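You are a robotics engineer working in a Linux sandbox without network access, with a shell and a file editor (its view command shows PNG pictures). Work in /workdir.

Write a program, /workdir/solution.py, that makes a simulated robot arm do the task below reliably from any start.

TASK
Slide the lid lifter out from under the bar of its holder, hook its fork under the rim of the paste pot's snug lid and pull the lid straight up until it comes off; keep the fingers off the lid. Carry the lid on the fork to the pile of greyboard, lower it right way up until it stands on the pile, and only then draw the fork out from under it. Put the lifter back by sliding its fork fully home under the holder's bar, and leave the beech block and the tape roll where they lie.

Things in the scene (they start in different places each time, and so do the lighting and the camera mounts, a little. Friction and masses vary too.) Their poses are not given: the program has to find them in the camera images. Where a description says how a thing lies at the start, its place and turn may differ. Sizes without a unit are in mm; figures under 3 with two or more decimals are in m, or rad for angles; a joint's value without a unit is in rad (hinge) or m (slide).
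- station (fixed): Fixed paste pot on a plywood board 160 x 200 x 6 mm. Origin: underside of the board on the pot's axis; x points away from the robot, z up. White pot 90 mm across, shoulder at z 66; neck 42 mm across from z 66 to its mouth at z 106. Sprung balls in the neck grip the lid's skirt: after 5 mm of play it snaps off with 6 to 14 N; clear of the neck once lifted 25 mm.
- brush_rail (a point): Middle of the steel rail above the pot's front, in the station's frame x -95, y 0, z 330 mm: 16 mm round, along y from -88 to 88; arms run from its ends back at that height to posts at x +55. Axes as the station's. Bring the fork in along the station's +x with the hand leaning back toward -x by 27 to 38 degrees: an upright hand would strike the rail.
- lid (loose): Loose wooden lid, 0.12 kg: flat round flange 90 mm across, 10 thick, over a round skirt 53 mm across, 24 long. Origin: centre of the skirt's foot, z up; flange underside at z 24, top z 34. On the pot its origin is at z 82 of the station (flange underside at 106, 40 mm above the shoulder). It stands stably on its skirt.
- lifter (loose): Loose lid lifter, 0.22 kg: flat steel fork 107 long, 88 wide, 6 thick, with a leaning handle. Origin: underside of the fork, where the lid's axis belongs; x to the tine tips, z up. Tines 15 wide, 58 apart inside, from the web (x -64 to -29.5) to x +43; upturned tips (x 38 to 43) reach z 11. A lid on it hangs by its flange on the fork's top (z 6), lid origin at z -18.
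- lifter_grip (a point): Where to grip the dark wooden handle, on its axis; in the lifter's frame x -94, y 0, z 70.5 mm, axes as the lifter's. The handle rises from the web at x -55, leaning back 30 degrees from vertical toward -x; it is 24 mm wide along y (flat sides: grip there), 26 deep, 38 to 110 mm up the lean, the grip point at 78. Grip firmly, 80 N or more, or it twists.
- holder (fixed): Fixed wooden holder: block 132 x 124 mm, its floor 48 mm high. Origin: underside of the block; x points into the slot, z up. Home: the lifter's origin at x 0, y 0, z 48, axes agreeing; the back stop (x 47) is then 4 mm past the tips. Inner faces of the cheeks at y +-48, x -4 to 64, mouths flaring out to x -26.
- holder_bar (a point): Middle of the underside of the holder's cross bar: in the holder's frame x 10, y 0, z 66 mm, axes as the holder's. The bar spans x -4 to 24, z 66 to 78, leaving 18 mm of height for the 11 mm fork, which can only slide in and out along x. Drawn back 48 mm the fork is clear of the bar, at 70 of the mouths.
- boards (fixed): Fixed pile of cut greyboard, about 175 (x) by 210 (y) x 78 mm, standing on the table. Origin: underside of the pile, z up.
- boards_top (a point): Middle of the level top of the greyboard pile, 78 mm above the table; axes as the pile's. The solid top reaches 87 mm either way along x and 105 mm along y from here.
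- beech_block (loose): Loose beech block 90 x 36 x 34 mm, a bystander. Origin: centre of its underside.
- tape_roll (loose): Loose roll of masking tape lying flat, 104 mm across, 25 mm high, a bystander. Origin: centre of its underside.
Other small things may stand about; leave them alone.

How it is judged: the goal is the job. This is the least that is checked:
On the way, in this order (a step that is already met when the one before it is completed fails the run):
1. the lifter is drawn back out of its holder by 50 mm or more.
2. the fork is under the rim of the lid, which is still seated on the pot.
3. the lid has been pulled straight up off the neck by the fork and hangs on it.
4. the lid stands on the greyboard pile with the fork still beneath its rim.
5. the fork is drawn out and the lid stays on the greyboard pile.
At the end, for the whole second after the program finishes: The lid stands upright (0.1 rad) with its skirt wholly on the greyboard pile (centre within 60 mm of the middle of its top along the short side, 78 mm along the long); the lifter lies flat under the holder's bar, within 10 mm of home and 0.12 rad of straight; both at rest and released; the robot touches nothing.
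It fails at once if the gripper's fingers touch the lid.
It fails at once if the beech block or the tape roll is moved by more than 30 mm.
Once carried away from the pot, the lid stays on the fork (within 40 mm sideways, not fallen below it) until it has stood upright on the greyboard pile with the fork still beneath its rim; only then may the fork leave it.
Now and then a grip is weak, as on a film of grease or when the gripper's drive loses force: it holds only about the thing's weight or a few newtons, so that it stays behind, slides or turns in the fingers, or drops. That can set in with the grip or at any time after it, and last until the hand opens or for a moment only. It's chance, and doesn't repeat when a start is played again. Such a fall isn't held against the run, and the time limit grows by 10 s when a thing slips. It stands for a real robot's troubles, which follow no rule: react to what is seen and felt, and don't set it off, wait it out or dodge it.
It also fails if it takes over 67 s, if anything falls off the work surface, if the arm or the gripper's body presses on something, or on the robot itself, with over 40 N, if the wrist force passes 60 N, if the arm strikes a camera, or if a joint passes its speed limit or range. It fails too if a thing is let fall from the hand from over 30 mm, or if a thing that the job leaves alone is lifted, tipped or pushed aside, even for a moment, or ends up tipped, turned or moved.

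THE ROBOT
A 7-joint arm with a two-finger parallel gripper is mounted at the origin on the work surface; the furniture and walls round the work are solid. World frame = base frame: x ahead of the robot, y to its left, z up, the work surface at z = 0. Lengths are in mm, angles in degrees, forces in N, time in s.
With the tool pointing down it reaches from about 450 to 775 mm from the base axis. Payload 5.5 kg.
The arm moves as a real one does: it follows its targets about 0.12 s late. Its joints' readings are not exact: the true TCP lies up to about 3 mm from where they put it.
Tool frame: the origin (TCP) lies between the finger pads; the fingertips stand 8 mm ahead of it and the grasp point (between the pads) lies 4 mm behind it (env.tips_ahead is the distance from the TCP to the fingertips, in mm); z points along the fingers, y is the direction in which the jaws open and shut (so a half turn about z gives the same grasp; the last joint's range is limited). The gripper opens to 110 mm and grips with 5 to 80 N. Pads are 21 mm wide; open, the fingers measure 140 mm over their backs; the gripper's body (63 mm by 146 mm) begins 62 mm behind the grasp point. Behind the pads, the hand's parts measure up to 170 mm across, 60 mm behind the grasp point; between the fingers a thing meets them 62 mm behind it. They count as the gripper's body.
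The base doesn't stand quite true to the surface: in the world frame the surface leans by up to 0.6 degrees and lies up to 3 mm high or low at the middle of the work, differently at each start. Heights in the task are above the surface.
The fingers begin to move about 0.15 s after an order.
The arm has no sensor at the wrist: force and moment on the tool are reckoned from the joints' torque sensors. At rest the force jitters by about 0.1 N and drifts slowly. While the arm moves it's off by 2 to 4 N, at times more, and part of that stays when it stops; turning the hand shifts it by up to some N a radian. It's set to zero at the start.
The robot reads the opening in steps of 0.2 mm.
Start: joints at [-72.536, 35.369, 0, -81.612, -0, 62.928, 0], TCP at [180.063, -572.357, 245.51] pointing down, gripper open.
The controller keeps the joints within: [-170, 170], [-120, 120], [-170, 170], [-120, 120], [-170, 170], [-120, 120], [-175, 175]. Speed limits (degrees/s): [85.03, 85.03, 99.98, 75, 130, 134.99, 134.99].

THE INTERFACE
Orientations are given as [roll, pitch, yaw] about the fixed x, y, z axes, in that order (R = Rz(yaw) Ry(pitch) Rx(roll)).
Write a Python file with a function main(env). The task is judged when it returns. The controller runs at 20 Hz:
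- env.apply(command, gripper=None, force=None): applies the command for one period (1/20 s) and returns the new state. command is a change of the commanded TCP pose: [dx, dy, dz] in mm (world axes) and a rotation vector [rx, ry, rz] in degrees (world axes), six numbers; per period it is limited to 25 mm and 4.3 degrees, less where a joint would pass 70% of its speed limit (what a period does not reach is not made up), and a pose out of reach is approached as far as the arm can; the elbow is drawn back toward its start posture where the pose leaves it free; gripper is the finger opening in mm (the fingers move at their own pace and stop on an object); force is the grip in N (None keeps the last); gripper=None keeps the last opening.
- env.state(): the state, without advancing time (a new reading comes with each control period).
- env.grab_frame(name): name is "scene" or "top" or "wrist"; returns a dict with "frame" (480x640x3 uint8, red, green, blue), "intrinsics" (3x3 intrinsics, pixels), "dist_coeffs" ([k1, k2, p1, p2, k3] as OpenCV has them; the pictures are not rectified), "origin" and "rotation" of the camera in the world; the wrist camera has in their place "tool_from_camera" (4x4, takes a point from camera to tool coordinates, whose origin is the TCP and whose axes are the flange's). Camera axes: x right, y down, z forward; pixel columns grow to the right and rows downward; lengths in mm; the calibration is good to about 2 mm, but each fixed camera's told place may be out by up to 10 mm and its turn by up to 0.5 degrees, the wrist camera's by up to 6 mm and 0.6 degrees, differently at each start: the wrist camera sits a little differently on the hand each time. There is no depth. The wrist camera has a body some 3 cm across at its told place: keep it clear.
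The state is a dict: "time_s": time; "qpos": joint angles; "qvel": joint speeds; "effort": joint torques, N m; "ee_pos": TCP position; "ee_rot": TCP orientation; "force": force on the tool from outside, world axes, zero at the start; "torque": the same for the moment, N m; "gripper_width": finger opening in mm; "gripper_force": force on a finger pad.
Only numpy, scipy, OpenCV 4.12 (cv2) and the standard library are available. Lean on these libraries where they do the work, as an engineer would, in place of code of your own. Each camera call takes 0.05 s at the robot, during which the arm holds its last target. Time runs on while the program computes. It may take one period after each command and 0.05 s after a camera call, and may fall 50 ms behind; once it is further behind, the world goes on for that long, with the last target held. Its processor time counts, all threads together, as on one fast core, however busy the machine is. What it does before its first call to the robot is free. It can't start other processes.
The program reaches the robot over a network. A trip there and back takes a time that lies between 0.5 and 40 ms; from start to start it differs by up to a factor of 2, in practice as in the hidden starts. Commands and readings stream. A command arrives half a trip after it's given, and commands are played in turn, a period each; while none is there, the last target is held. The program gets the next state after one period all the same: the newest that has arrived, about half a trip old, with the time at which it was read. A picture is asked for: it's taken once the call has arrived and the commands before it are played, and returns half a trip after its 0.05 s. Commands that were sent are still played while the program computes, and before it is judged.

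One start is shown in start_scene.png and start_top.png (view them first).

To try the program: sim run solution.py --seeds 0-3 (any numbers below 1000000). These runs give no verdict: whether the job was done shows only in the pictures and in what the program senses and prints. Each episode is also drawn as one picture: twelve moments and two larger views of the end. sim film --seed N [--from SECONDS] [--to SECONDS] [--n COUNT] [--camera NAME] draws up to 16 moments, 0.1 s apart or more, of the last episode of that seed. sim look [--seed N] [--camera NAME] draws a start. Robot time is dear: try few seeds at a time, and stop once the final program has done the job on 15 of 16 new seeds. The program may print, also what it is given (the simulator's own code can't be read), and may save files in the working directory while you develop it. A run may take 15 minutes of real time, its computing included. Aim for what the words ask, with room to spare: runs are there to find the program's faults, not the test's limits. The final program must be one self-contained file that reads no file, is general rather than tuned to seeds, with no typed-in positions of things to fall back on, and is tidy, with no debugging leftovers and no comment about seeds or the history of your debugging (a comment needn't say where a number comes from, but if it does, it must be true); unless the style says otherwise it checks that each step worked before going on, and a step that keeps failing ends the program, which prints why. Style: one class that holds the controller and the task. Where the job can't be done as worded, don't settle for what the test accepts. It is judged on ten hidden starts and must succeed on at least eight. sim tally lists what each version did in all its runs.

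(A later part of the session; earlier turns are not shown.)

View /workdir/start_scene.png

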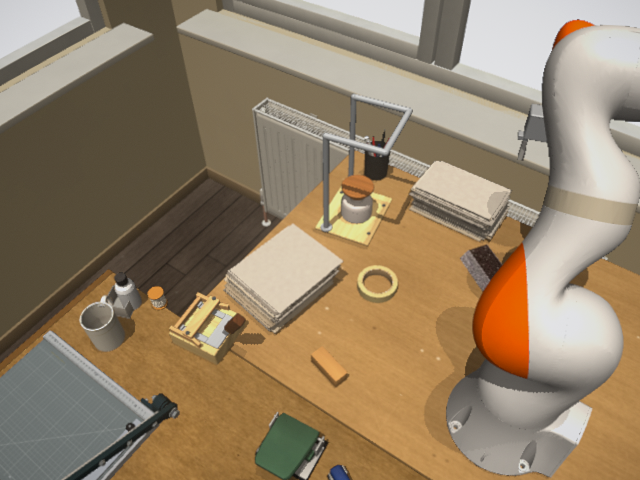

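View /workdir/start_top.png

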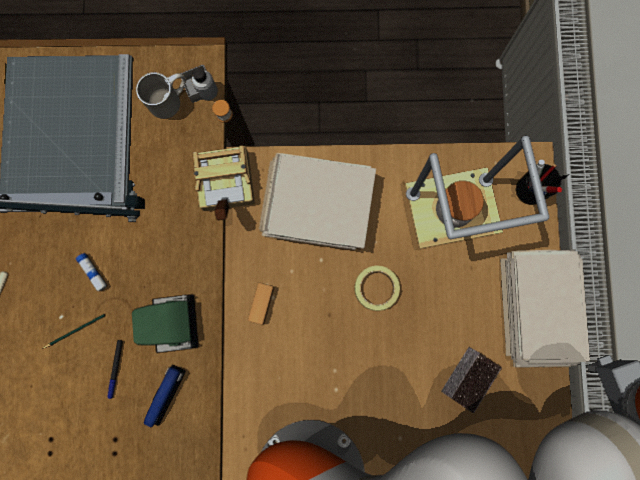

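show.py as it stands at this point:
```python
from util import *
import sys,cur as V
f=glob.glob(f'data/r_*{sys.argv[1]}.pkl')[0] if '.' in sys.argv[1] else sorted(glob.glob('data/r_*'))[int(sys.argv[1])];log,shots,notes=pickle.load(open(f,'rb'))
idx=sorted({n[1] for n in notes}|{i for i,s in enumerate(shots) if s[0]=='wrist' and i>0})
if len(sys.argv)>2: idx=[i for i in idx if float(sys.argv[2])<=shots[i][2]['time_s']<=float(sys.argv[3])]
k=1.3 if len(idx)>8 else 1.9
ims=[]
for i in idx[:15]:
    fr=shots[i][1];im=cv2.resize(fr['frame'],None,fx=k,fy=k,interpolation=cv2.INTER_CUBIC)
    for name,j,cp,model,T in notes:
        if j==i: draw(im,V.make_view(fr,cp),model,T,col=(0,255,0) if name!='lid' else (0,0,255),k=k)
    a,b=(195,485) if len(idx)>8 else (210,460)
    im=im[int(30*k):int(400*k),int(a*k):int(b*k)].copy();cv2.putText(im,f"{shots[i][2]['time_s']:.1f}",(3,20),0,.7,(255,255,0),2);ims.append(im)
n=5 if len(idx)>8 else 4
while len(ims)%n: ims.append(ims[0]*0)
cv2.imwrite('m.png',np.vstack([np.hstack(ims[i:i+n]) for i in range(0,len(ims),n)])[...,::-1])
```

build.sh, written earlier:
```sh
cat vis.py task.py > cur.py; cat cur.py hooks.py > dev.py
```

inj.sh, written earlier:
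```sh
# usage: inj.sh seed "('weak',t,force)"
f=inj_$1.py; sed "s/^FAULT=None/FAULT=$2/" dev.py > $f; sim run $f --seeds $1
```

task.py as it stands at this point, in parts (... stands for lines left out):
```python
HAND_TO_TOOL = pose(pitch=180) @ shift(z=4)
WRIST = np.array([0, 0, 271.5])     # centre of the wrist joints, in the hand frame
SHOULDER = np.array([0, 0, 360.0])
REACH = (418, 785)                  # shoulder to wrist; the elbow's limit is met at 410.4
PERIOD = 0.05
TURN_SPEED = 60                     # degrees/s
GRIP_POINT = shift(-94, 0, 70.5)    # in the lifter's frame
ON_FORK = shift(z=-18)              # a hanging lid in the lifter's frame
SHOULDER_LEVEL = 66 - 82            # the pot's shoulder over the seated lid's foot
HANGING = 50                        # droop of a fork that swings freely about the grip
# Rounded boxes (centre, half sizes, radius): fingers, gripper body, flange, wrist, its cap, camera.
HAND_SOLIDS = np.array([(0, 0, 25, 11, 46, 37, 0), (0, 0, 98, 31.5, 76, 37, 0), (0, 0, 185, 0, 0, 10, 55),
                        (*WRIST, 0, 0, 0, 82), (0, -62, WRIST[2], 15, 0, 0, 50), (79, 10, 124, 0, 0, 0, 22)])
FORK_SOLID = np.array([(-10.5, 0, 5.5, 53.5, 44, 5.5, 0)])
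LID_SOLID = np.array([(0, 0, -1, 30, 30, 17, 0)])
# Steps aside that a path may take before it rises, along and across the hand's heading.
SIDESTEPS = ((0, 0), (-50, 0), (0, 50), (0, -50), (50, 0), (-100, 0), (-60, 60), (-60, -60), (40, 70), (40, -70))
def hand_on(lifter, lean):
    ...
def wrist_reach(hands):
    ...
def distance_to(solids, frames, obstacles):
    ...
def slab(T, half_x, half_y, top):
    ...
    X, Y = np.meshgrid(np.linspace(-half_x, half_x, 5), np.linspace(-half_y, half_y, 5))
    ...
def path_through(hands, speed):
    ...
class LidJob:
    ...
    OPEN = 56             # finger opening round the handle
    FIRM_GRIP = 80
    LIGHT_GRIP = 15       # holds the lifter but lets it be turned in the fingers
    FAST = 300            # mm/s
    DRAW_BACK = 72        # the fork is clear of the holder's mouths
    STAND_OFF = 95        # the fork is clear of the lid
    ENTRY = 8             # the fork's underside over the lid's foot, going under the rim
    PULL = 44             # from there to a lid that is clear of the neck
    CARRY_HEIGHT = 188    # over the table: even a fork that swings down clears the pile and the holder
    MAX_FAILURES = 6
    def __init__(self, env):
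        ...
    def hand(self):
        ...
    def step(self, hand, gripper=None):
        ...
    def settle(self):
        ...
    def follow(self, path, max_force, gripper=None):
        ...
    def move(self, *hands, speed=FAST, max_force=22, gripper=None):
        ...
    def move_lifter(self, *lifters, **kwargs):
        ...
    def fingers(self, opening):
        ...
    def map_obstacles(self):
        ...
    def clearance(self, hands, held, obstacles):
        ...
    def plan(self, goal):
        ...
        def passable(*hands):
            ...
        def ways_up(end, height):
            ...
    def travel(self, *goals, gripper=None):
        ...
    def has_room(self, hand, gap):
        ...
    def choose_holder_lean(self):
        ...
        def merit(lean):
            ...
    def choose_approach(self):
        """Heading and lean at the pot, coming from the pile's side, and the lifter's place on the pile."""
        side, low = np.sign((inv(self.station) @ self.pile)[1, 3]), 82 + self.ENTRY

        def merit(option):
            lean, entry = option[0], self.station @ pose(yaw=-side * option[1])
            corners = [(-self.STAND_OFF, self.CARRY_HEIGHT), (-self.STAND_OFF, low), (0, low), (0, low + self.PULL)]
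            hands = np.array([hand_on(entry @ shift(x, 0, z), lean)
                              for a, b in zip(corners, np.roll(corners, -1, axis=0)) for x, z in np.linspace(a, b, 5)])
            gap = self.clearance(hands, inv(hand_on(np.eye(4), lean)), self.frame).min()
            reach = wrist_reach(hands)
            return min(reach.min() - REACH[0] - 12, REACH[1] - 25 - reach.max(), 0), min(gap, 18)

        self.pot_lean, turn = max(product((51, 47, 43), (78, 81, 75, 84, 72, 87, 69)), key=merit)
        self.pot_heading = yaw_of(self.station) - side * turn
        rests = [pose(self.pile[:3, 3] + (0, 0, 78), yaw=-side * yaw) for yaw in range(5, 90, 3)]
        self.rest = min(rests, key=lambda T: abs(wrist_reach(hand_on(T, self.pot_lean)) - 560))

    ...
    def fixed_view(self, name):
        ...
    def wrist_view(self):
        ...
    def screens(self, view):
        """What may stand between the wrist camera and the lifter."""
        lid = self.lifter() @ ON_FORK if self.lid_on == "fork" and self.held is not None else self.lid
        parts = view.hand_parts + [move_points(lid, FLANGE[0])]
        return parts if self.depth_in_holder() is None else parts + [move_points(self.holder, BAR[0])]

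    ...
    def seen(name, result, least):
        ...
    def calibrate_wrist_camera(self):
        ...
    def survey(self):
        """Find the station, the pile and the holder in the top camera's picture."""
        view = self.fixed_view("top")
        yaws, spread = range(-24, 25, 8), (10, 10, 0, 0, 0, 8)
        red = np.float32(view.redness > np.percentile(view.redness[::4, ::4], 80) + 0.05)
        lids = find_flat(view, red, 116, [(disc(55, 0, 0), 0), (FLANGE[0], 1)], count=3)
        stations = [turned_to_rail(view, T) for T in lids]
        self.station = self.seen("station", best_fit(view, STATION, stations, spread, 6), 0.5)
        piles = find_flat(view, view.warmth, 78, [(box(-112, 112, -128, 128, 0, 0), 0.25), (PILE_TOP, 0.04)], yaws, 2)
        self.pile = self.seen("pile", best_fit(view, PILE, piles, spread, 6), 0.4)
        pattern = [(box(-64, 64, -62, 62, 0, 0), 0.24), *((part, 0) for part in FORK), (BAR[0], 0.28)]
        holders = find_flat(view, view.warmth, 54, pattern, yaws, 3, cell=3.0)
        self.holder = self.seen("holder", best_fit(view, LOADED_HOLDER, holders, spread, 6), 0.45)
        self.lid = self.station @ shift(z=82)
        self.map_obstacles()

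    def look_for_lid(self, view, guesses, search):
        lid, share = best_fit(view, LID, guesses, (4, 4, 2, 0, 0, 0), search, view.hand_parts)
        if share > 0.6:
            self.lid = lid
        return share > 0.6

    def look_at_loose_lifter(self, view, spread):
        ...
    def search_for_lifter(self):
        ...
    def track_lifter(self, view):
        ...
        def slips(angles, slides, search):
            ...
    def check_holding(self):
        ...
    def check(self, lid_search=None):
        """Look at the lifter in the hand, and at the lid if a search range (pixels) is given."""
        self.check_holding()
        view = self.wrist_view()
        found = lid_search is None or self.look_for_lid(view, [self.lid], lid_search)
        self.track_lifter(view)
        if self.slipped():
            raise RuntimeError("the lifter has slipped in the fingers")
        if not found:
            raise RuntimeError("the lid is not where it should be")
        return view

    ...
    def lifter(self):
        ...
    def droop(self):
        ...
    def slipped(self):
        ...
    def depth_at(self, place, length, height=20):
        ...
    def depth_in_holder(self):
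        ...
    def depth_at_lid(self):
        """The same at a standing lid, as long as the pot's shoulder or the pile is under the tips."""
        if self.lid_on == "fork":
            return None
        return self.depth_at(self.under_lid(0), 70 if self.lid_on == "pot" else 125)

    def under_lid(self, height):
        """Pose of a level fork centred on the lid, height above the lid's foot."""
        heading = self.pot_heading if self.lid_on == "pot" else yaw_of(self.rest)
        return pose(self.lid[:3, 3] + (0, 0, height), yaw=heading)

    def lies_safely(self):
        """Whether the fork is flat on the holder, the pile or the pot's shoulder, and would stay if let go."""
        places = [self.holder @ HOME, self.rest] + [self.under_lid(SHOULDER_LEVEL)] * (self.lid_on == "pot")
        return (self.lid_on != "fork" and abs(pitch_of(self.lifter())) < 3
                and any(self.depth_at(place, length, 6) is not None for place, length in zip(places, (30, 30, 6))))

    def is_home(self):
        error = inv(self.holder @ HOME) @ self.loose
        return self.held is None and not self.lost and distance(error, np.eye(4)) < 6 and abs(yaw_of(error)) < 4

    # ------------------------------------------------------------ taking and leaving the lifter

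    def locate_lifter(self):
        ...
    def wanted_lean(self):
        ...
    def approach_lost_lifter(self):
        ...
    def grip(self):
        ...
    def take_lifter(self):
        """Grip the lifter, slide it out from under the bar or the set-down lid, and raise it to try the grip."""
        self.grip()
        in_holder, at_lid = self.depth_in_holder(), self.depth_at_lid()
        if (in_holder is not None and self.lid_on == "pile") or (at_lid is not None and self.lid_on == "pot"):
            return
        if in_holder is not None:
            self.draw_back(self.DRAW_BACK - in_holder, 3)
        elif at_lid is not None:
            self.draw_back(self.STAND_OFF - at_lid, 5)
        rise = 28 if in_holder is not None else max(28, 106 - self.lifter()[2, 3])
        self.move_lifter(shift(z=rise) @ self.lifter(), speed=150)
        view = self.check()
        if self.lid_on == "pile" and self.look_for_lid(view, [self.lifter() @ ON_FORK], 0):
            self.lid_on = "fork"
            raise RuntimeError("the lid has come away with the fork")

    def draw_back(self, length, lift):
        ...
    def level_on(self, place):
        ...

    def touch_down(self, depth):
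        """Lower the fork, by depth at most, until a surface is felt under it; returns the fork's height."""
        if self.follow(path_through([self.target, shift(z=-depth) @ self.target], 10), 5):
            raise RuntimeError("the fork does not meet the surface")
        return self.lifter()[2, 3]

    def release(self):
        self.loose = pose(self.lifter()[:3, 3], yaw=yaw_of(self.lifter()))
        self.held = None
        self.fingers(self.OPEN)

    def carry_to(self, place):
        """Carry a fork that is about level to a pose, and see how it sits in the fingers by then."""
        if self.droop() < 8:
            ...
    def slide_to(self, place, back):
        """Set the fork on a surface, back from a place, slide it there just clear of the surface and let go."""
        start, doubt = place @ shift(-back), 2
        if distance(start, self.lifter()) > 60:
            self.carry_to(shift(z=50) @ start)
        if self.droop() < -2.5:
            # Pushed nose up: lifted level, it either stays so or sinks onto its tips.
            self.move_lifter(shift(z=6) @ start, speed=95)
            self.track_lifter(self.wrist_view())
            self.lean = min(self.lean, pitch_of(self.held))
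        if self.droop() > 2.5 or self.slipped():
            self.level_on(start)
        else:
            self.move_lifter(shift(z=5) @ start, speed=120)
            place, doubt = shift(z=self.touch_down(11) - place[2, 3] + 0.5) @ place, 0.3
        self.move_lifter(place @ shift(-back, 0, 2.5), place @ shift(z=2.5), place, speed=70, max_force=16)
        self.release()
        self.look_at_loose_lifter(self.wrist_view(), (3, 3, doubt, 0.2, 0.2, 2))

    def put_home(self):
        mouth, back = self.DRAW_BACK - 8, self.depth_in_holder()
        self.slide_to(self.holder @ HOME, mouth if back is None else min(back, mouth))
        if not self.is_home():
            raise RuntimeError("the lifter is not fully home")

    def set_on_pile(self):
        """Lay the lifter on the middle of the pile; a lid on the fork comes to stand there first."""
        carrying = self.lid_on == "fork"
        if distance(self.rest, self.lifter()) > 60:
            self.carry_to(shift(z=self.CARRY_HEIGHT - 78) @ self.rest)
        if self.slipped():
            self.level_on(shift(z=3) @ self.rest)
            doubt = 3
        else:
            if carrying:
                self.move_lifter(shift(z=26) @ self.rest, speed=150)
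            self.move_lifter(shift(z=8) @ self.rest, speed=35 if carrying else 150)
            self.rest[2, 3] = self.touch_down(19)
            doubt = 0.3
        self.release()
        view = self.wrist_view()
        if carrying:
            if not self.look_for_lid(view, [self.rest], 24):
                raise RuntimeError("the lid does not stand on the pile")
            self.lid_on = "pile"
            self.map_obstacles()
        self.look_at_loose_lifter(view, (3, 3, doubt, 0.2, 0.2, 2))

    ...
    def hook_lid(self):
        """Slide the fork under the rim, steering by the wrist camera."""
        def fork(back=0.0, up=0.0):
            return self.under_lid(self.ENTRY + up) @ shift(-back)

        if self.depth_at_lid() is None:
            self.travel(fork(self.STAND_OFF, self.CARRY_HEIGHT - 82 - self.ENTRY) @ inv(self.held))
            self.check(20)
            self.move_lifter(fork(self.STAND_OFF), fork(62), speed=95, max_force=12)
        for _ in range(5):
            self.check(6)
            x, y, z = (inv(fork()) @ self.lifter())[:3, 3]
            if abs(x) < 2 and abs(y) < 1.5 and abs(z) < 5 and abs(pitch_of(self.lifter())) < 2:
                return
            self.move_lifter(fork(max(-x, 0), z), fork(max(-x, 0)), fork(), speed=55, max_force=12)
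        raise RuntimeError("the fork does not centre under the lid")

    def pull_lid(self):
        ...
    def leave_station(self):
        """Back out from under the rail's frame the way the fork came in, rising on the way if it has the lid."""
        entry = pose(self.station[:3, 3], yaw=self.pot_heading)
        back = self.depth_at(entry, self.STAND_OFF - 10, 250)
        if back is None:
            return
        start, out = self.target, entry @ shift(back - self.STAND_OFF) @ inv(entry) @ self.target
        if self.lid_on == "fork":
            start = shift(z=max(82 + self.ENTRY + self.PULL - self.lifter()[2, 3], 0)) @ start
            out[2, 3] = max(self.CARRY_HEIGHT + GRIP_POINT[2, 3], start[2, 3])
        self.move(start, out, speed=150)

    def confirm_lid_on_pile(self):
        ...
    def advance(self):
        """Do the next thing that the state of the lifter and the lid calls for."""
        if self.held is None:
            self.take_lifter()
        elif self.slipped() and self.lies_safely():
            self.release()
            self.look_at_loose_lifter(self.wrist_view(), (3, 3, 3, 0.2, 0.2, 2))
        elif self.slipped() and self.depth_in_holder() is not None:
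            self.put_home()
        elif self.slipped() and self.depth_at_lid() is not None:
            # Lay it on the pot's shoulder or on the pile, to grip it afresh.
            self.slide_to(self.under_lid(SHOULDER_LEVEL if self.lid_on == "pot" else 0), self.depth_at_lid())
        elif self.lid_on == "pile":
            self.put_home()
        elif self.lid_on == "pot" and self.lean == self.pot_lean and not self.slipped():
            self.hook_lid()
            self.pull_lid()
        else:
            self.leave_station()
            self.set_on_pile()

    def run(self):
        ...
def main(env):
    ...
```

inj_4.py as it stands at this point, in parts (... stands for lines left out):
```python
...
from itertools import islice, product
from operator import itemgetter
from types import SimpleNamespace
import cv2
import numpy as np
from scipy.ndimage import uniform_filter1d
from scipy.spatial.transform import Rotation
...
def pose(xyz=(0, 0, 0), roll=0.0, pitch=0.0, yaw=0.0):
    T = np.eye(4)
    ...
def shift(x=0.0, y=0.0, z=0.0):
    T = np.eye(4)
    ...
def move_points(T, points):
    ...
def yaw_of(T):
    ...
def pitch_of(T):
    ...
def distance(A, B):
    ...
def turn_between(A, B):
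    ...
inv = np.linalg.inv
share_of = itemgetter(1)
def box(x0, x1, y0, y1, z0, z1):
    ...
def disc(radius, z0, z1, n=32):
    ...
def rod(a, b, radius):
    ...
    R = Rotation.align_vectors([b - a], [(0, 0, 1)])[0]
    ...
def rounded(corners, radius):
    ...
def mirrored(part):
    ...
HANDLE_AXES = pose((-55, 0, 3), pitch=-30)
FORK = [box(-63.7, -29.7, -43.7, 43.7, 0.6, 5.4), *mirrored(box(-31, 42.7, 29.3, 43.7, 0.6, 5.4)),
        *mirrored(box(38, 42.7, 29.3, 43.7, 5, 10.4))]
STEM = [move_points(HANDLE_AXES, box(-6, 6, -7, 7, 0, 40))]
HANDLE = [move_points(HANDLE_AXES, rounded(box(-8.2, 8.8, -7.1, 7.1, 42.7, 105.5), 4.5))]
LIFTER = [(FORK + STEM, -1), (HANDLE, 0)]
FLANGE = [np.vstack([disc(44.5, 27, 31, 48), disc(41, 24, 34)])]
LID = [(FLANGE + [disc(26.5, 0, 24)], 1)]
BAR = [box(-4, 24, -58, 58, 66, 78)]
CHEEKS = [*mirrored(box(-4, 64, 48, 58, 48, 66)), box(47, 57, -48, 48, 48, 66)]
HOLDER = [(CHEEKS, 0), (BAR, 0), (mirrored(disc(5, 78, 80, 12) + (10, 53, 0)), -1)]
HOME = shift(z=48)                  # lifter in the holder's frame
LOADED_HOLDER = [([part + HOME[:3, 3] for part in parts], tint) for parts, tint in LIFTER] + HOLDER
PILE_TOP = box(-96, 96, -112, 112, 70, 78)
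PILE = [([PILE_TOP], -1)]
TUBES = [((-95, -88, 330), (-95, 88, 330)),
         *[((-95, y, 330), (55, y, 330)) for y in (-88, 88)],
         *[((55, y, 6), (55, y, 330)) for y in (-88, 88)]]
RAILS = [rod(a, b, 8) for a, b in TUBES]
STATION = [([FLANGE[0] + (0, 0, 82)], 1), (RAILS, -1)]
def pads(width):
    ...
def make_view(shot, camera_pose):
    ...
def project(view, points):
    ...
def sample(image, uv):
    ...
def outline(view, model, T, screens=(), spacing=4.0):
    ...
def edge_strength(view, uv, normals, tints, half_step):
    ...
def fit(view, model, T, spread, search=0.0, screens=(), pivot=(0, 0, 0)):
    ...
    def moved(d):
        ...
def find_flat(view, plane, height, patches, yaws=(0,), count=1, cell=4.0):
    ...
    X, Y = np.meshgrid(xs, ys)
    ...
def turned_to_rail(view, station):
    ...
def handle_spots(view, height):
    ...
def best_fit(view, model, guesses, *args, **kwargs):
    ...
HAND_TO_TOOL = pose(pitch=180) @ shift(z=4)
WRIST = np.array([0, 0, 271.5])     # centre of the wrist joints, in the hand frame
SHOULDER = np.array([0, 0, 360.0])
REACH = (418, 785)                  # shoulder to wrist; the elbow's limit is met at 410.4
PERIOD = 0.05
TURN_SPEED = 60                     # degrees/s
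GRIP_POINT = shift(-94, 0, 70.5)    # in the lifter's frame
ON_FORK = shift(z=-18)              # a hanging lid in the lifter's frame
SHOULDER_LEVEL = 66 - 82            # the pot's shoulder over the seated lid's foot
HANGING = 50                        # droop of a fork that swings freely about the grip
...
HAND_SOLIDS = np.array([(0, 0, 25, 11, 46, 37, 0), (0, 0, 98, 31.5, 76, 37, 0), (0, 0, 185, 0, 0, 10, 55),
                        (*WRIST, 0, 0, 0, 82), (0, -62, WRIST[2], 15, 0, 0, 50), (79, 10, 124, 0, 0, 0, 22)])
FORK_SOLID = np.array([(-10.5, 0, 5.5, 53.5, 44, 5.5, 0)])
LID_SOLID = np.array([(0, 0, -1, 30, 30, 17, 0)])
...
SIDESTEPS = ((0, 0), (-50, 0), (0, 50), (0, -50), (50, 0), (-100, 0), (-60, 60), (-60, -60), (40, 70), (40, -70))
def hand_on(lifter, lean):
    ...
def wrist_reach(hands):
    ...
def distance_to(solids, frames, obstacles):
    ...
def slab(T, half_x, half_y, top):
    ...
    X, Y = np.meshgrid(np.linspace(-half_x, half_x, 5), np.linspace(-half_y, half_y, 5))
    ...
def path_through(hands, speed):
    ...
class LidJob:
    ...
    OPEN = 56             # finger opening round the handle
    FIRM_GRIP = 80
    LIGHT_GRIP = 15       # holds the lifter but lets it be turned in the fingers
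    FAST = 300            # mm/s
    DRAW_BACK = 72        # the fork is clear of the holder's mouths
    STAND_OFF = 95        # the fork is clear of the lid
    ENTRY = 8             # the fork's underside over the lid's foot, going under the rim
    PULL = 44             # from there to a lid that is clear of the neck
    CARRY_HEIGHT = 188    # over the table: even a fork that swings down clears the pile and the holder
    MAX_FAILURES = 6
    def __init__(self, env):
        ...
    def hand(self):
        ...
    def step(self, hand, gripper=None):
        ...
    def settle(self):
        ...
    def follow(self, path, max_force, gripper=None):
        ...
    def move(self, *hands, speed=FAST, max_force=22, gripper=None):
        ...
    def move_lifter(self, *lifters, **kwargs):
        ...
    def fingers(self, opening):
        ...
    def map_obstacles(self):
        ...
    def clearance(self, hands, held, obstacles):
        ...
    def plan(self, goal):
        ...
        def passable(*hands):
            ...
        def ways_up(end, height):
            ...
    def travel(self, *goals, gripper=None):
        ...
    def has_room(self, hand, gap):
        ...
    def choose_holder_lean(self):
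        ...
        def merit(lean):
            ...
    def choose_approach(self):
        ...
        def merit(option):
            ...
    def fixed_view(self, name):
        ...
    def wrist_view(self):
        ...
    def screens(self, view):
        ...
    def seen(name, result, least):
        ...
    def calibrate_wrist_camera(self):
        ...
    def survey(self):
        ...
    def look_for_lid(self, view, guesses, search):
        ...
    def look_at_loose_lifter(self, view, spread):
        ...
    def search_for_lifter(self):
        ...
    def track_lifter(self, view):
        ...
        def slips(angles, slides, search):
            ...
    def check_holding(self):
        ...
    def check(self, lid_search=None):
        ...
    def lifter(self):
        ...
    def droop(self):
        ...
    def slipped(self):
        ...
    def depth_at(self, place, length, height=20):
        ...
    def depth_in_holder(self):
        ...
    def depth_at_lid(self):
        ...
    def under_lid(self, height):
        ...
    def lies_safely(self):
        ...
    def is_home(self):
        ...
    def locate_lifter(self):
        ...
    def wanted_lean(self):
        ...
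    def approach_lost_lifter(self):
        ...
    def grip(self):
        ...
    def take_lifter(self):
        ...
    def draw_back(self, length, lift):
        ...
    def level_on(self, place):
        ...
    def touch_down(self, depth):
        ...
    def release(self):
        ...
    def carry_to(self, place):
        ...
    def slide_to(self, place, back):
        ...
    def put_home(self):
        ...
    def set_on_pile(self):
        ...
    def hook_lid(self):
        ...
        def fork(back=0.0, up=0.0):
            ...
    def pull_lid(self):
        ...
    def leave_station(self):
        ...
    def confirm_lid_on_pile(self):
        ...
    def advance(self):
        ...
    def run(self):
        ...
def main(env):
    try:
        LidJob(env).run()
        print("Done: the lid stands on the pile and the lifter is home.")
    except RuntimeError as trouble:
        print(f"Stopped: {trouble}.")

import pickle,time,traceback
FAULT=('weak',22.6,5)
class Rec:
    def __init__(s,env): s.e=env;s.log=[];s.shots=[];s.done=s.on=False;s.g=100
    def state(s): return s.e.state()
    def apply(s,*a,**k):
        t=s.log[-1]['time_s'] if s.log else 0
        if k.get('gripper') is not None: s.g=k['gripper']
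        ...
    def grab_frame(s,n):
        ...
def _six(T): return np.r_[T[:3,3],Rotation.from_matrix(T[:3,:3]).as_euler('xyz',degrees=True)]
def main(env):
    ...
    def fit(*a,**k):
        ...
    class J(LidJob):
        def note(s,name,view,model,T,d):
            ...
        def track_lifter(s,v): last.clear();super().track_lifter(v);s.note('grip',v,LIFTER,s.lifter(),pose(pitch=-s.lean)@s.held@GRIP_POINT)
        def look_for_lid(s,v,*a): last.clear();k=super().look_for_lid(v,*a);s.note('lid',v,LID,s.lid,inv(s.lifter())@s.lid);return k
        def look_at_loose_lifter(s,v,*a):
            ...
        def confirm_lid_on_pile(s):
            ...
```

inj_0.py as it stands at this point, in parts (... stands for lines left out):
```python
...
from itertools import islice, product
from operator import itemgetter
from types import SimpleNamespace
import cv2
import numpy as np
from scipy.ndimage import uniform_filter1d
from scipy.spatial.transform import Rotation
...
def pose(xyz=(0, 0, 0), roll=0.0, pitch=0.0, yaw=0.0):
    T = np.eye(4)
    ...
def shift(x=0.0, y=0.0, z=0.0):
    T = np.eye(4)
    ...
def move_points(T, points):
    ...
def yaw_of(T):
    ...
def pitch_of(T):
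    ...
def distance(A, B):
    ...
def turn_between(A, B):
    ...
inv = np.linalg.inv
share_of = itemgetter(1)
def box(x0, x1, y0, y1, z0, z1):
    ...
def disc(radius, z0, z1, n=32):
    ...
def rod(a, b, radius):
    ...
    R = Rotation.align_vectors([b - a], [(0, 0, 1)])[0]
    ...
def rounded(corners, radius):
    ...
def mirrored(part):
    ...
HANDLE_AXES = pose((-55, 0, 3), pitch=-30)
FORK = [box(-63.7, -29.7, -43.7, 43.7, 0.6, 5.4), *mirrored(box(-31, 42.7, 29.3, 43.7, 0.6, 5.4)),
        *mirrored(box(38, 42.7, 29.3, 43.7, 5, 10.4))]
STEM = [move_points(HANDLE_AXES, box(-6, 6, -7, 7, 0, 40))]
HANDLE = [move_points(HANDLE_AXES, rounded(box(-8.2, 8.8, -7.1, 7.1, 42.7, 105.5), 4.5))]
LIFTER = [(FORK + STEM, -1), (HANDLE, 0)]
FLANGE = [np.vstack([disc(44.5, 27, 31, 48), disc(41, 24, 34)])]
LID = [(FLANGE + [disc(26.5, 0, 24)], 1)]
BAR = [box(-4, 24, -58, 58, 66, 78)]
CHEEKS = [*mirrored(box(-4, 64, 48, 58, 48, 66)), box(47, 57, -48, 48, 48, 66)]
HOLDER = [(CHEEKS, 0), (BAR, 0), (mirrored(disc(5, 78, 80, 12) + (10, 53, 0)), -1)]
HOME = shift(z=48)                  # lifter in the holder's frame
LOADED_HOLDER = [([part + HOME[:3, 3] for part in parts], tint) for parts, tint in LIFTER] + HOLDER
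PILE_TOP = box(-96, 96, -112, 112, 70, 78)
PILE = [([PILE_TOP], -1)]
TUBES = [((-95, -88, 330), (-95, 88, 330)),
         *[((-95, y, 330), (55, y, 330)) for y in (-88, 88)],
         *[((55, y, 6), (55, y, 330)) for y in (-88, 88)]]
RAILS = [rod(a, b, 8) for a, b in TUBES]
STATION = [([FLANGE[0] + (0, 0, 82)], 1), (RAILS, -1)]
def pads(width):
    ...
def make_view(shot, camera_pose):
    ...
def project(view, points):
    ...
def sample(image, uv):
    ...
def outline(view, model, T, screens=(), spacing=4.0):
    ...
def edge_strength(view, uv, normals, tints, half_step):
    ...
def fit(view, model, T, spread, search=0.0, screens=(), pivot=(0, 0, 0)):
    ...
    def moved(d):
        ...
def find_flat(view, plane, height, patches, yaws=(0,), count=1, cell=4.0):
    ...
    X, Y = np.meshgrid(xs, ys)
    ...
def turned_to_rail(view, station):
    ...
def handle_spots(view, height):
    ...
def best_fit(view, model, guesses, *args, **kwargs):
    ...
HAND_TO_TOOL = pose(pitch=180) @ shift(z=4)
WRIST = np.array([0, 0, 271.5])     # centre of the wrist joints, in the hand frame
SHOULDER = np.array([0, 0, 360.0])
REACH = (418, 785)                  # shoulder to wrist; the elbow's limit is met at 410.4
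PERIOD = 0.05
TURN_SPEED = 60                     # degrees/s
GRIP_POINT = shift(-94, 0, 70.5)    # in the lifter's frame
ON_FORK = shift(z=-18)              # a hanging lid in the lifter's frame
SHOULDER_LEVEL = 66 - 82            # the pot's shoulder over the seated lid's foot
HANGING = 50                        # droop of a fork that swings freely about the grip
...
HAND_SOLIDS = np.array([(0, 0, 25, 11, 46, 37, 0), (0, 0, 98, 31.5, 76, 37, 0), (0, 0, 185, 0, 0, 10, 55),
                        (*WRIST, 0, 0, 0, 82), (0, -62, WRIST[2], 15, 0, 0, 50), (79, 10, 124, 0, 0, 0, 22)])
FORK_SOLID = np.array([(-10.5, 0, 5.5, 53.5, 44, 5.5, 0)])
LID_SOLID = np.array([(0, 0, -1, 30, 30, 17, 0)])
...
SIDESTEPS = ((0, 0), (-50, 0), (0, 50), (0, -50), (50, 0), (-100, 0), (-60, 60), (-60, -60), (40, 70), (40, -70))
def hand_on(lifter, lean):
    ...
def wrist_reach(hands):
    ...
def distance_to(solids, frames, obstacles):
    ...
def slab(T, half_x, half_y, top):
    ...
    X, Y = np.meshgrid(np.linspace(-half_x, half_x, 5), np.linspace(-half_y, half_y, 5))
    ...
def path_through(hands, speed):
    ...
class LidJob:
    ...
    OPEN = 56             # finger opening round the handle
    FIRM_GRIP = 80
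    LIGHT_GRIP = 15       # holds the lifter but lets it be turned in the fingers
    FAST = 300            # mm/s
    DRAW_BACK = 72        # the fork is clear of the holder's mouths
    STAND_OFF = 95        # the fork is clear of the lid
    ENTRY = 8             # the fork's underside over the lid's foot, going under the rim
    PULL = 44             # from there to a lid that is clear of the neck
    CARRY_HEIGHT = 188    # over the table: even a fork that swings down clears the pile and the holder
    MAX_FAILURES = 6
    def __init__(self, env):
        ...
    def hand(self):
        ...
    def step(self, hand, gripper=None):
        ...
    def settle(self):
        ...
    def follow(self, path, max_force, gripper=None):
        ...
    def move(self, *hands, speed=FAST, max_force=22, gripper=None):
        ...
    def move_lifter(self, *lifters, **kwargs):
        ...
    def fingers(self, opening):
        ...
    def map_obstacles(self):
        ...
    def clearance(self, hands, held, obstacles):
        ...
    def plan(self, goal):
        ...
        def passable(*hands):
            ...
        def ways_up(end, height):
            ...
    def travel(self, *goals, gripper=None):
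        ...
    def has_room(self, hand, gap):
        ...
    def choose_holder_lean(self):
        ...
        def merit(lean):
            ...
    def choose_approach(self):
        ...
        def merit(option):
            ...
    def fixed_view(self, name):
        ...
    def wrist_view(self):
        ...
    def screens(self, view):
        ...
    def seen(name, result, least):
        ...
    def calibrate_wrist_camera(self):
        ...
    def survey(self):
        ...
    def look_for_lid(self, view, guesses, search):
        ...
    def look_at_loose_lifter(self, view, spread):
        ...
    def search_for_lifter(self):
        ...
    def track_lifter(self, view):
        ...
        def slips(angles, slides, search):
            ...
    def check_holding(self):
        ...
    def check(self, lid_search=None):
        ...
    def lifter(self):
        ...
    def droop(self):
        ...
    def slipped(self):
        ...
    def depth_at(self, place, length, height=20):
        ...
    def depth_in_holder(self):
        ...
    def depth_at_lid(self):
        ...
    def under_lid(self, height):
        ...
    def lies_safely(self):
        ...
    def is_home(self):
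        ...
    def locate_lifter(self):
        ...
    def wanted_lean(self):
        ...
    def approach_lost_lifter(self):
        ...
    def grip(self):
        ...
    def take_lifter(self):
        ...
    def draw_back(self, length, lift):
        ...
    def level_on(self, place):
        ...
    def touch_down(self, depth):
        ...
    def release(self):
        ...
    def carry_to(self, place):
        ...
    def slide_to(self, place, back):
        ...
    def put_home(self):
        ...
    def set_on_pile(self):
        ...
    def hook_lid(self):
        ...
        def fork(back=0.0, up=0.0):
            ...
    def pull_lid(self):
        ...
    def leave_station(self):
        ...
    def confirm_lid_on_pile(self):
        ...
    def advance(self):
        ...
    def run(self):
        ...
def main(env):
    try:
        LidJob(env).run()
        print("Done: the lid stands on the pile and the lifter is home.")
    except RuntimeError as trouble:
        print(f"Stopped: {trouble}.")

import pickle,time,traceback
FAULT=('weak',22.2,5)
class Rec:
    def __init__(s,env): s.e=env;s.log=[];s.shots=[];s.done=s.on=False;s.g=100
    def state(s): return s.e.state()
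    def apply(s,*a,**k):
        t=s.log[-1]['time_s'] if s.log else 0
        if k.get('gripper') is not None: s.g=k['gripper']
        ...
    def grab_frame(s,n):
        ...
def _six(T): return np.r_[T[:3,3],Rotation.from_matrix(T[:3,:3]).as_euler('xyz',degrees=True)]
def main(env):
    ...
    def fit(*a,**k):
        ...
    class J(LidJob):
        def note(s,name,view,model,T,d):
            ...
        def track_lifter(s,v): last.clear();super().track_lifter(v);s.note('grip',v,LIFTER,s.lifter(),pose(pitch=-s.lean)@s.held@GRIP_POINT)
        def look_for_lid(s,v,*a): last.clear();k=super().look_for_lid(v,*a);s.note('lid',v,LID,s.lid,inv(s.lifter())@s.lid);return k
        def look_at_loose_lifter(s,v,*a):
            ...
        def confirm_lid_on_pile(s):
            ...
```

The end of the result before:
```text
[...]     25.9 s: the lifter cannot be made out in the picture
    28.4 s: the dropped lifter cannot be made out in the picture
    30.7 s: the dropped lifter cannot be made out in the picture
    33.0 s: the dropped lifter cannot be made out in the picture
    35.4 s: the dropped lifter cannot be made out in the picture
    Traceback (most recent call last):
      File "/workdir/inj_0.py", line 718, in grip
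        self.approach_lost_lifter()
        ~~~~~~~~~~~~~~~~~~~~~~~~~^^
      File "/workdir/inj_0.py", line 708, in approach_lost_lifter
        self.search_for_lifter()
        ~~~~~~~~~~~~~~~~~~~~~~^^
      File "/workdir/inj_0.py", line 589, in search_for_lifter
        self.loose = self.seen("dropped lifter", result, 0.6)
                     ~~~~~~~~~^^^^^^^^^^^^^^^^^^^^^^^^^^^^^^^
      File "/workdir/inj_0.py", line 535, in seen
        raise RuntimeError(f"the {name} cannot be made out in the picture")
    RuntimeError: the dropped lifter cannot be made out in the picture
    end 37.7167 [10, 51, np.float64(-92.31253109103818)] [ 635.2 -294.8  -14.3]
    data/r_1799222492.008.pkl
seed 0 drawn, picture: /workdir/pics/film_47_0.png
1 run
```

```bash
cd /workdir; sim film --seed 0 --from 22.4 --to 26.9 --n 16 --camera wrist; sim film --seed 4 --from 22.9 --to 30.4 --n 16 --camera wrist; python3 show.py 04.445 18 20; python3 -c "
import cv2,glob,numpy as np
a=[cv2.imread(f) for f in sorted(glob.glob('pics/part_*_0.png'))[-1:]+sorted(glob.glob('pics/part_*_4.png'))[-1:]];cv2.imwrite('m2.png',np.vstack(a))"; grep -n "lid  " o1|head -3
```

View /workdir/m2.png

View /workdir/m.png

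```text
picture: /workdir/pics/part_2_0.png
picture: /workdir/pics/part_3_4.png
9:     19.0 lid    best 0.58 [  95.1    0.1 -105.9   -0.    -0.    78. ]
13:     19.8 lid    0.63 [  95.4    4.9 -107.    -0.    -0.    78. ]
20:     29.0 lid    0.69 [  96.1   -0.5 -107.1   -0.    -0.    78. ]
```

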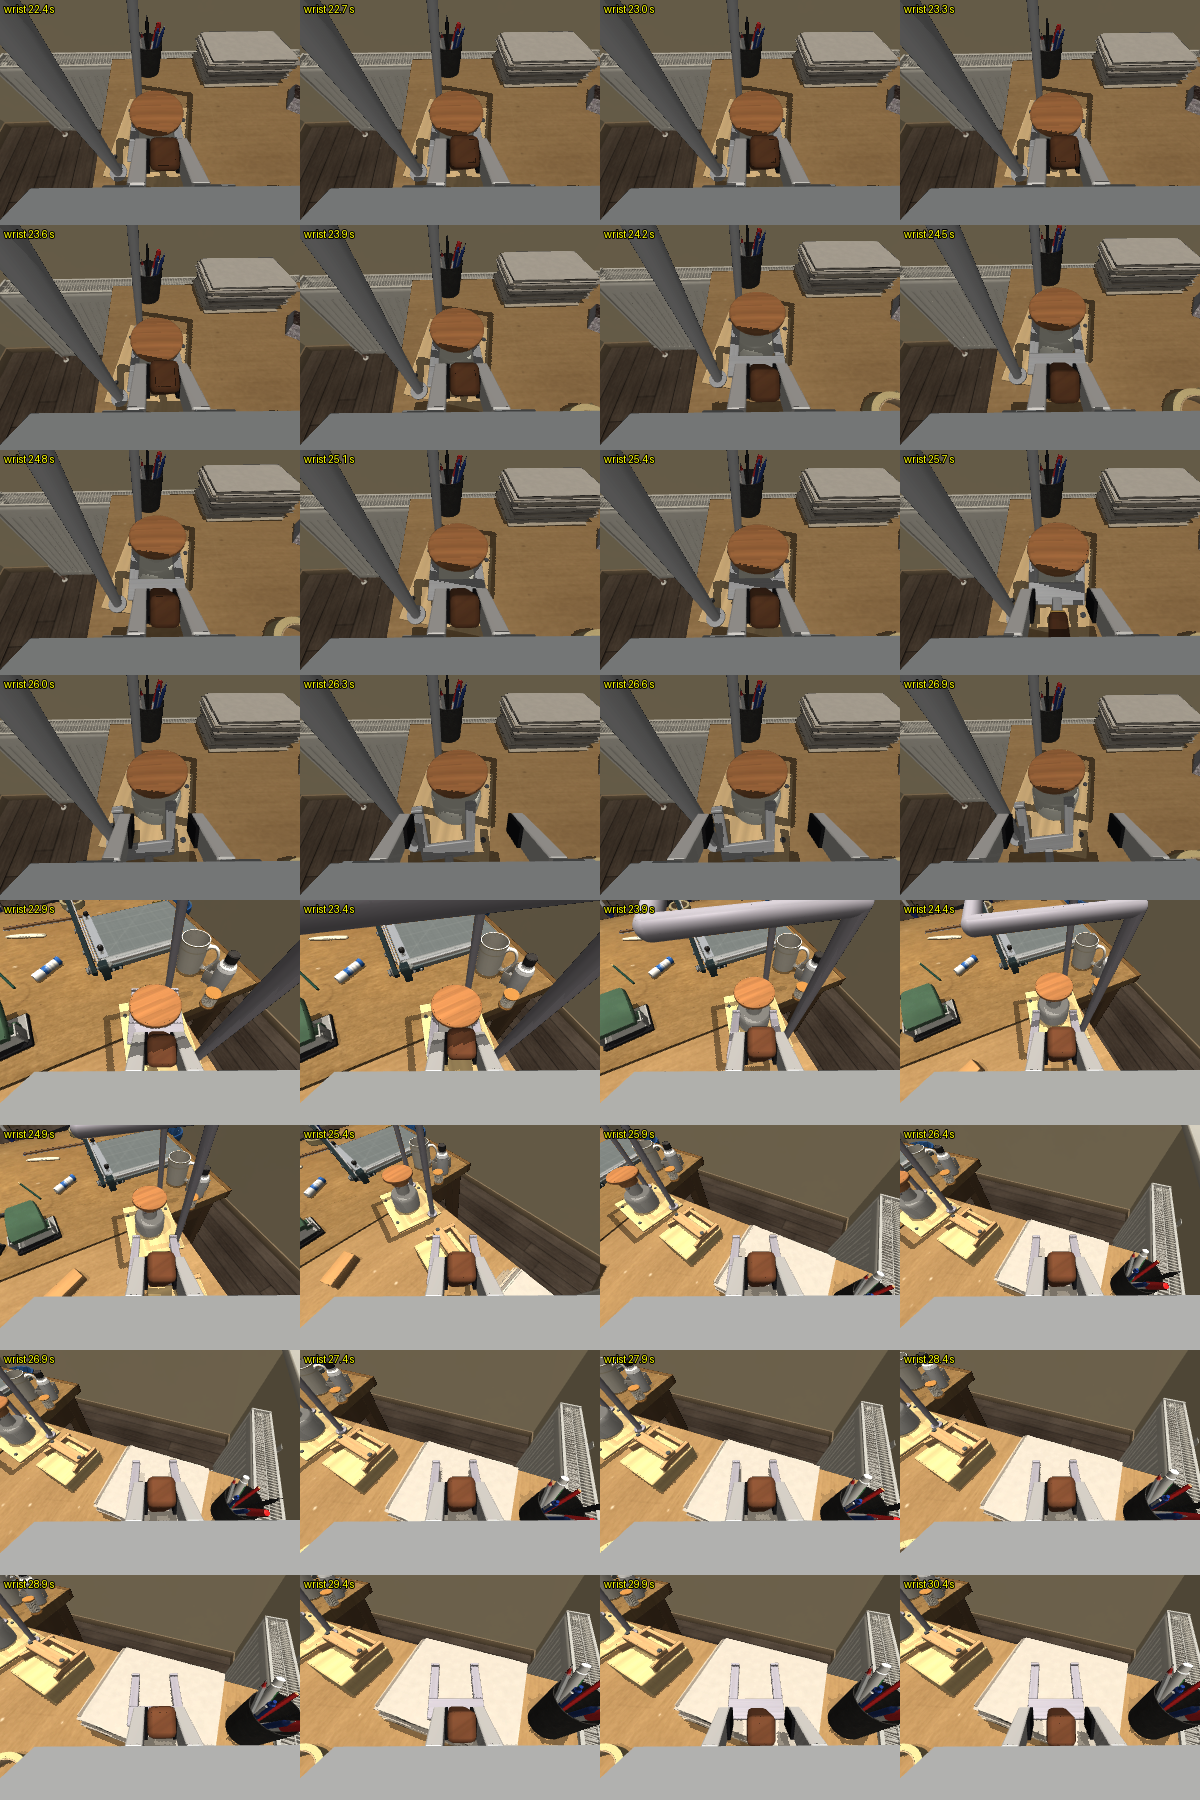

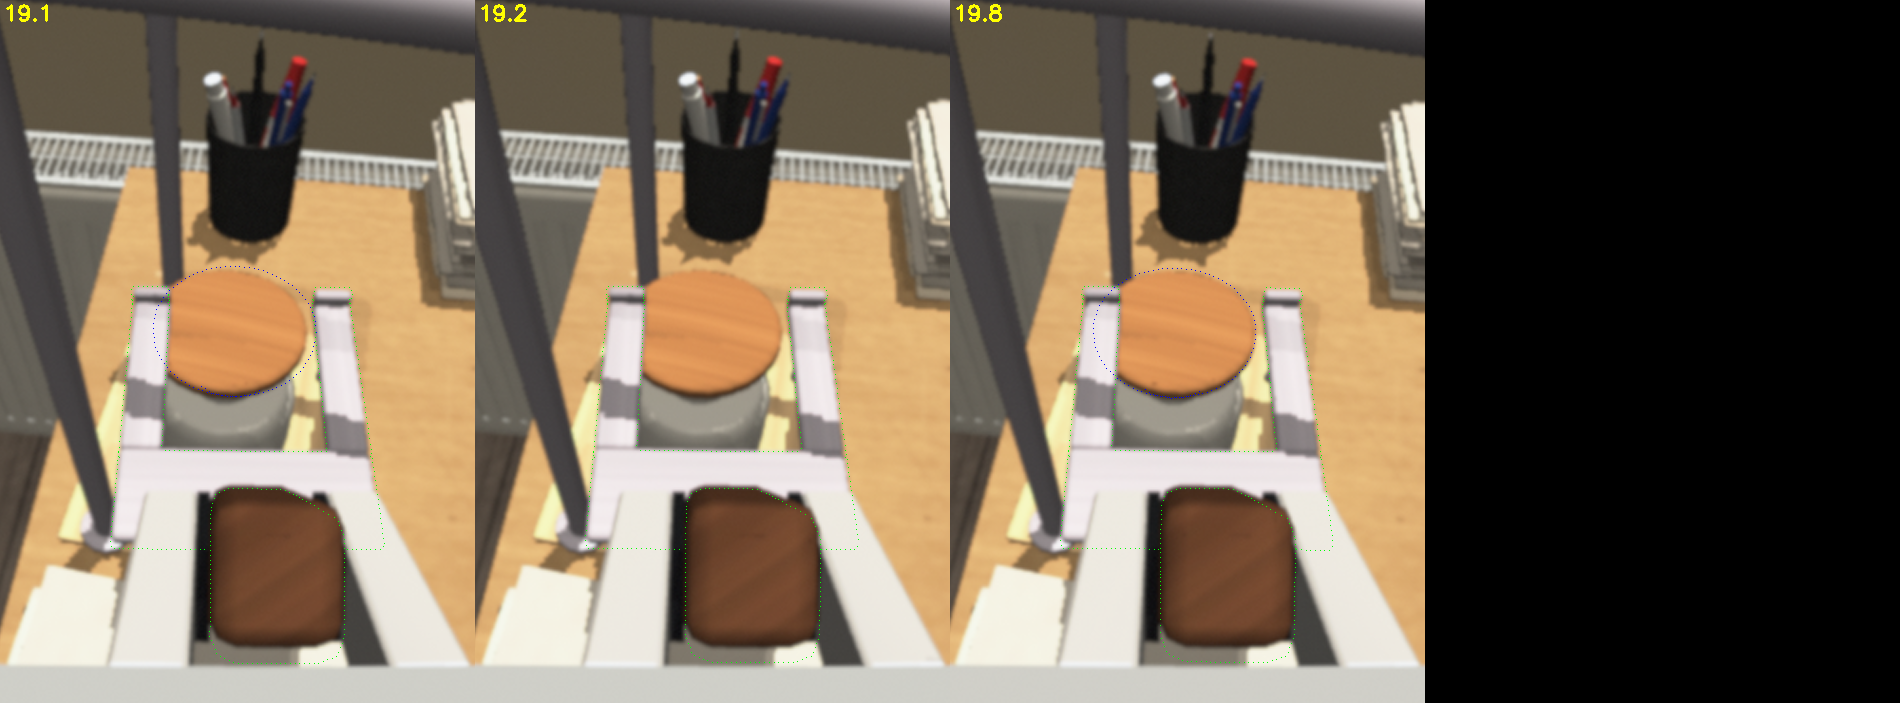

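```bash
cd /workdir; python3 - <<'E'
s=open('task.py').read()
def rep(a,b):
    global s
    assert s.count(a)==1,a
    s=s.replace(a,b)
rep("SHOULDER_LEVEL = 66 - 82            # the pot's shoulder over the seated lid's foot\n","")
rep("ON_FORK = shift(z=-18) ","SEATED = shift(z=82)                # the lid in the station's frame\nON_FORK = shift(z=-18) ")
rep("self.lid = self.station @ shift(z=82)","self.lid = self.station @ SEATED")
s=s.replace("82 + self.ENTRY","SEATED[2, 3] + self.ENTRY").replace("self.CARRY_HEIGHT - 82 - self.ENTRY","self.CARRY_HEIGHT - self.lid[2, 3] - self.ENTRY")
rep('''        parts = view.hand_parts + [move_points(lid, FLANGE[0])]
        return parts if self.depth_in_holder() is None else parts + [move_points(self.holder, BAR[0])]
''','''        parts = list(view.hand_parts)
        if not self.fork_above(lid):
            parts.append(move_points(lid, FLANGE[0]))
        if self.depth_in_holder() is not None:
            parts.append(move_points(self.holder, BAR[0]))
        return parts

    def fork_above(self, lid):
        return self.held is not None and self.lid_on != "fork" and self.lifter()[2, 3] > lid[2, 3] + 50
''')
rep('''        lid, share = best_fit(view, LID, guesses, (4, 4, 2, 0, 0, 0), search, view.hand_parts)
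''','''        fork = [move_points(self.lifter(), part) for part in FORK] if self.fork_above(guesses[0]) else []
        lid, share = best_fit(view, LID, guesses, (4, 4, 2, 0, 0, 0), search, view.hand_parts + fork)
''')
rep('''        found = lid_search is None or self.look_for_lid(view, [self.lid], lid_search)
        self.track_lifter(view)
''','''        found = lid_search is None or self.look_for_lid(view, [self.lid], lid_search)
        self.track_lifter(view)
''')
a=s.index("    def lies_safely");b=s.index("    def is_home")
s=s[:a]+'''    def resting_place(self):
        """The holder's floor or the pile's top if the fork is flat on it and would stay there, else None."""
        if self.lid_on != "fork" and abs(pitch_of(self.lifter())) < 3:
            for place in (self.holder @ HOME, self.rest):
                if self.depth_at(place, 20, 6) is not None:
                    return place
        return None

'''+s[b:]
rep('''        elif self.slipped() and self.lies_safely():
            self.release()
            self.look_at_loose_lifter(self.wrist_view(), (3, 3, 3, 0.2, 0.2, 2))
''','''        elif self.slipped() and self.resting_place() is not None:
            self.release(self.resting_place())
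            self.look_at_loose_lifter(self.wrist_view(), (3, 3, 1.5, 0.2, 0.2, 2))
''')
rep('''        elif self.slipped() and self.depth_at_lid() is not None:
            # Lay it on the pot's shoulder or on the pile, to grip it afresh.
            self.slide_to(self.under_lid(SHOULDER_LEVEL if self.lid_on == "pot" else 0), self.depth_at_lid())
''','''        elif self.slipped() and self.lid_on == "pile" and self.depth_at_lid() is not None:
            self.slide_to(self.under_lid(0), self.depth_at_lid())
''')
rep('''    def release(self):
        self.loose = pose(self.lifter()[:3, 3], yaw=yaw_of(self.lifter()))
''','''    def release(self, place):
        self.loose = pose((*self.lifter()[:2, 3], place[2, 3]), yaw=yaw_of(self.lifter()))
''')
rep('''max_force=16)
        self.release()''','''max_force=16)
        self.release(place)''')
rep('''        self.release()
        view = self.wrist_view()
        if carrying:
            if not self.look_for_lid(view, [self.rest], 24):
                raise RuntimeError("the lid does not stand on the pile")
            self.lid_on = "pile"
            self.map_obstacles()
        self.look_at_loose_lifter(view, (3, 3, doubt, 0.2, 0.2, 2))
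''','''        self.release(self.rest)
        view = self.wrist_view()
        if carrying:
            if self.look_for_lid(view, [self.rest @ shift(x) for x in (0, 20, 40)], 16):
                self.lid_on = "pile"
            else:
                print("The lid has not arrived on the pile; going back to the pot for it.")
                self.lid_on, self.lid = "pot", self.station @ SEATED
            self.map_obstacles()
        self.look_at_loose_lifter(view, (3, 3, doubt, 0.2, 0.2, 2))
''')
rep("            doubt = 3\n","            doubt = 1.5\n")
rep("start, doubt = place @ shift(-back), 2","start, doubt = place @ shift(-back), 1.5")
rep('''            self.check(20)
''','''            view = self.check()
            # A lid that has dropped back from the fork may sit higher on the neck.
            if not (self.look_for_lid(view, [self.lid], 20)
                    or self.look_for_lid(view, [shift(z=z) @ self.lid for z in (12, 24)], 20)):
                raise RuntimeError("the lid is not on the pot")
''')
rep('''        """The same at a standing lid, as long as the pot's shoulder or the pile is under the tips."""''','''        """The same at a standing lid, as long as the tips are over the pot or the pile."""''')
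rep('''        """Back out from under the rail's frame the way the fork came in, rising on the way if it has the lid."""''','''        """Back out from under the rail's frame the way the fork came in, rising on the way if it has the lid."""''')
rep('''        start, out = self.target, entry @ shift(back - self.STAND_OFF) @ inv(entry) @ self.target
''','''        start = self.target
        if self.lid_on == "pot" and self.depth_at_lid() is not None:
            start = shift(z=self.under_lid(self.ENTRY)[2, 3] + GRIP_POINT[2, 3] - start[2, 3]) @ start
        out = entry @ shift(back - self.STAND_OFF) @ inv(entry) @ start
''')
open('task.py','w').write(s)
E
sh build.sh; (sh inj.sh 4 "('weak',22.6,5)" > o2 & sh inj.sh 0 "('weak',22.2,5)" > o4; wait); for o in o2 o4; do head -2 $o; grep ' s: ' $o; grep -B2 -A99 INJECT $o; done
```

```text
seed 4: ran (59.19 s, 0.67 s of it while the program computed)
  peaks (forces smoothed over 0.04 s; joint_speed as a share of its limit): {'wrist_N': 12.24, 'joint_speed': 0.7}
    22.9 s: the grip has lost force
     21.5 lid    0.95 [  1.4  -0.   -5.3   1.1  -0.3 -78. ]
     21.5 grip   0.86 [-0.6 -0.1 -0.1 -0.1 -1.1 -0. ]
    INJECT ('weak', 22.6, 5) 22.65
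     22.9 lid    0.84 [  2.5   0.4 -22.9  -0.    0.    0. ]
     22.9 grip   0.9 [-0.5 -0.4 -1.   0.   1.7  0.1]
     22.9 lid    0.95 [  7.3   0.2 -18.4  -0.1  -2.7  -0.1]
    22.9 s: the grip has lost force
     22.9 grip   0.87 [-0.5 -0.4 -1.   0.   1.7  0.1]
     26.7 grip   0.81 [ 2.  -0.2 -3.1  0.  10.6  0.1]
     29.6 loose  0.96 [-4.8  0.6 -1.3  0.   0.   0.1]
     31.4 grip   0.91 [-0.1 -0.2  0.3  0.  -1.1 -0. ]
     33.7 grip   0.95 [-0.2 -0.1  0.4  0.  -1.2 -0.1]
     33.7 lid    0.87 [ 98.2  -0.4 -92.1   0.    0.8   0.1]
     35.5 lid    0.91 [64.  -0.5 -4.4  0.   0.8  0. ]
     35.5 grip   0.85 [-0.2 -0.1  0.3  0.1 -1.1 -0.1]
     37.2 lid    0.95 [ 0.9  0.  -5.3  0.   0.8  0. ]
     37.2 grip   0.81 [-0.2 -0.3  0.3  0.1 -1.2 -0.1]
     39.1 lid    0.95 [  3.5  -0.2 -18.7  -0.    0.   -0. ]
     39.1 grip   0.86 [-0.3 -0.4  0.3 -0.  -1.2  0.1]
     39.1 lid    0.95 [  3.5  -0.1 -18.9  -0.    0.   -0. ]
     42.5 grip   0.9 [-0.3 -0.3  0.4 -0.  -1.3  0. ]
     46.2 lid    0.95 [ 3.8 -0.5 -0.6 -0.   0.  -0.1]
     46.2 loose  0.84 [ 2.3  0.   0.1 -0.   0.  -0.1]
     50.3 grip   0.82 [-0.2 -0.   0.9 -0.1 -0.4  0. ]
     50.3 lid    best 0.18 [ 95.7  -1.9 -31.2  -0.1  -0.5  -0.1]
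     52.9 grip   0.95 [-0.2 -0.1  1.4 -0.1 -0.6 -0. ]
     56.7 loose  0.92 [ 0.7  0.1  0.1 -0.   0.   0. ]
    final lid [0.86] [ 1.6  0.5 79. ] home [ 0.5  0.5 -0.4 -0.   0.   0.1]
    end 57.7667 [10, 51, np.float64(65.6752284327675)] [677.  179.1 -12.3]
    data/r_1799222732.226.pkl
seed 4 drawn, picture: /workdir/pics/film_50_4.png
1 run
seed 0: ran (59.07 s, 0.61 s of it while the program computed)
  peaks (forces smoothed over 0.04 s; joint_speed as a share of its limit): {'wrist_N': 12.4, 'joint_speed': 0.69}
    22.6 s: the grip has lost force
     21.5 lid    0.95 [ 0.4 -0.1 -7.4 -0.  -0.  78. ]
     21.5 grip   0.79 [-1.  -0.  -0.7  0.3  0.  -0. ]
    INJECT ('weak', 22.2, 5) 22.25
     22.6 lid    0.85 [  0.2   0.1 -24.8  -0.    0.1  78. ]
     22.6 grip   0.89 [-1.  -0.1 -3.   0.3 18.8  0.2]
     22.6 lid    0.87 [ 24.7  -0.   13.  -18.4  -3.8  78.4]
    22.6 s: the grip has lost force
     22.6 grip   0.86 [-1.  -0.2 -3.   0.4 18.8  0.3]
     28.7 loose  0.82 [-2.   1.1 -1.9  0.1  0.   0.5]
     30.5 grip   0.9 [-0.   0.5 -0.2  0.2 -0.  -0.3]
     32.8 grip   0.94 [-0.1  0.3 -0.1  0.2 -0.1 -0.3]
     32.8 lid    0.86 [  94.4    1.6 -103.8    0.     0.    78. ]
     34.7 lid    0.84 [62.4 -1.5 -8.4 -0.  -0.  78. ]
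     34.7 grip   0.9 [-0.2  0.1 -0.2  0.3 -0.1 -0.3]
     36.4 lid    0.95 [ 0.4 -0.  -7.5 -0.  -0.  78. ]
     36.4 grip   0.81 [ 0.1  0.  -0.1  0.3 -0.1 -0.2]
     38.3 lid    0.95 [  1.1   0.5 -19.9   0.    0.   -0. ]
     38.3 grip   0.82 [ 0.1 -0.2 -0.1  0.3 -0.1 -0.2]
     38.3 lid    0.95 [  1.    0.8 -19.8   0.    0.   -0. ]
     41.8 grip   0.81 [-0.2 -0.1 -0.2  0.5 -0.1 -0.1]
     45.8 lid    0.95 [ 0.7 -0.  -1.7  0.   0.   0. ]
     45.8 loose  0.76 [-0.1  0.2 -0.1 -0.  -0.   0.2]
     49.9 grip   0.77 [ 0.3 -0.1  0.3  0.2  0.  -0.6]
     49.9 lid    best 0.18 [ 95.3   0.7 -34.7  -0.2   0.    0.3]
     52.5 grip   0.92 [ 0.5  0.   0.6  0.5 -0.1 -0.8]
     56.6 loose  0.89 [ 0.6  0.1  0.1  0.2  0.  -0. ]
    final lid [0.86] [ 0.7 -0.4 79.8] home [ 0.5  0.   0.6 -0.2 -0.1 -0. ]
    end 57.6417 [10, 51, np.float64(-92.31253109103818)] [ 635.2 -294.8  -14.3]
    data/r_1799222724.061.pkl
seed 0 drawn, picture: /workdir/pics/film_49_0.png
1 run
```

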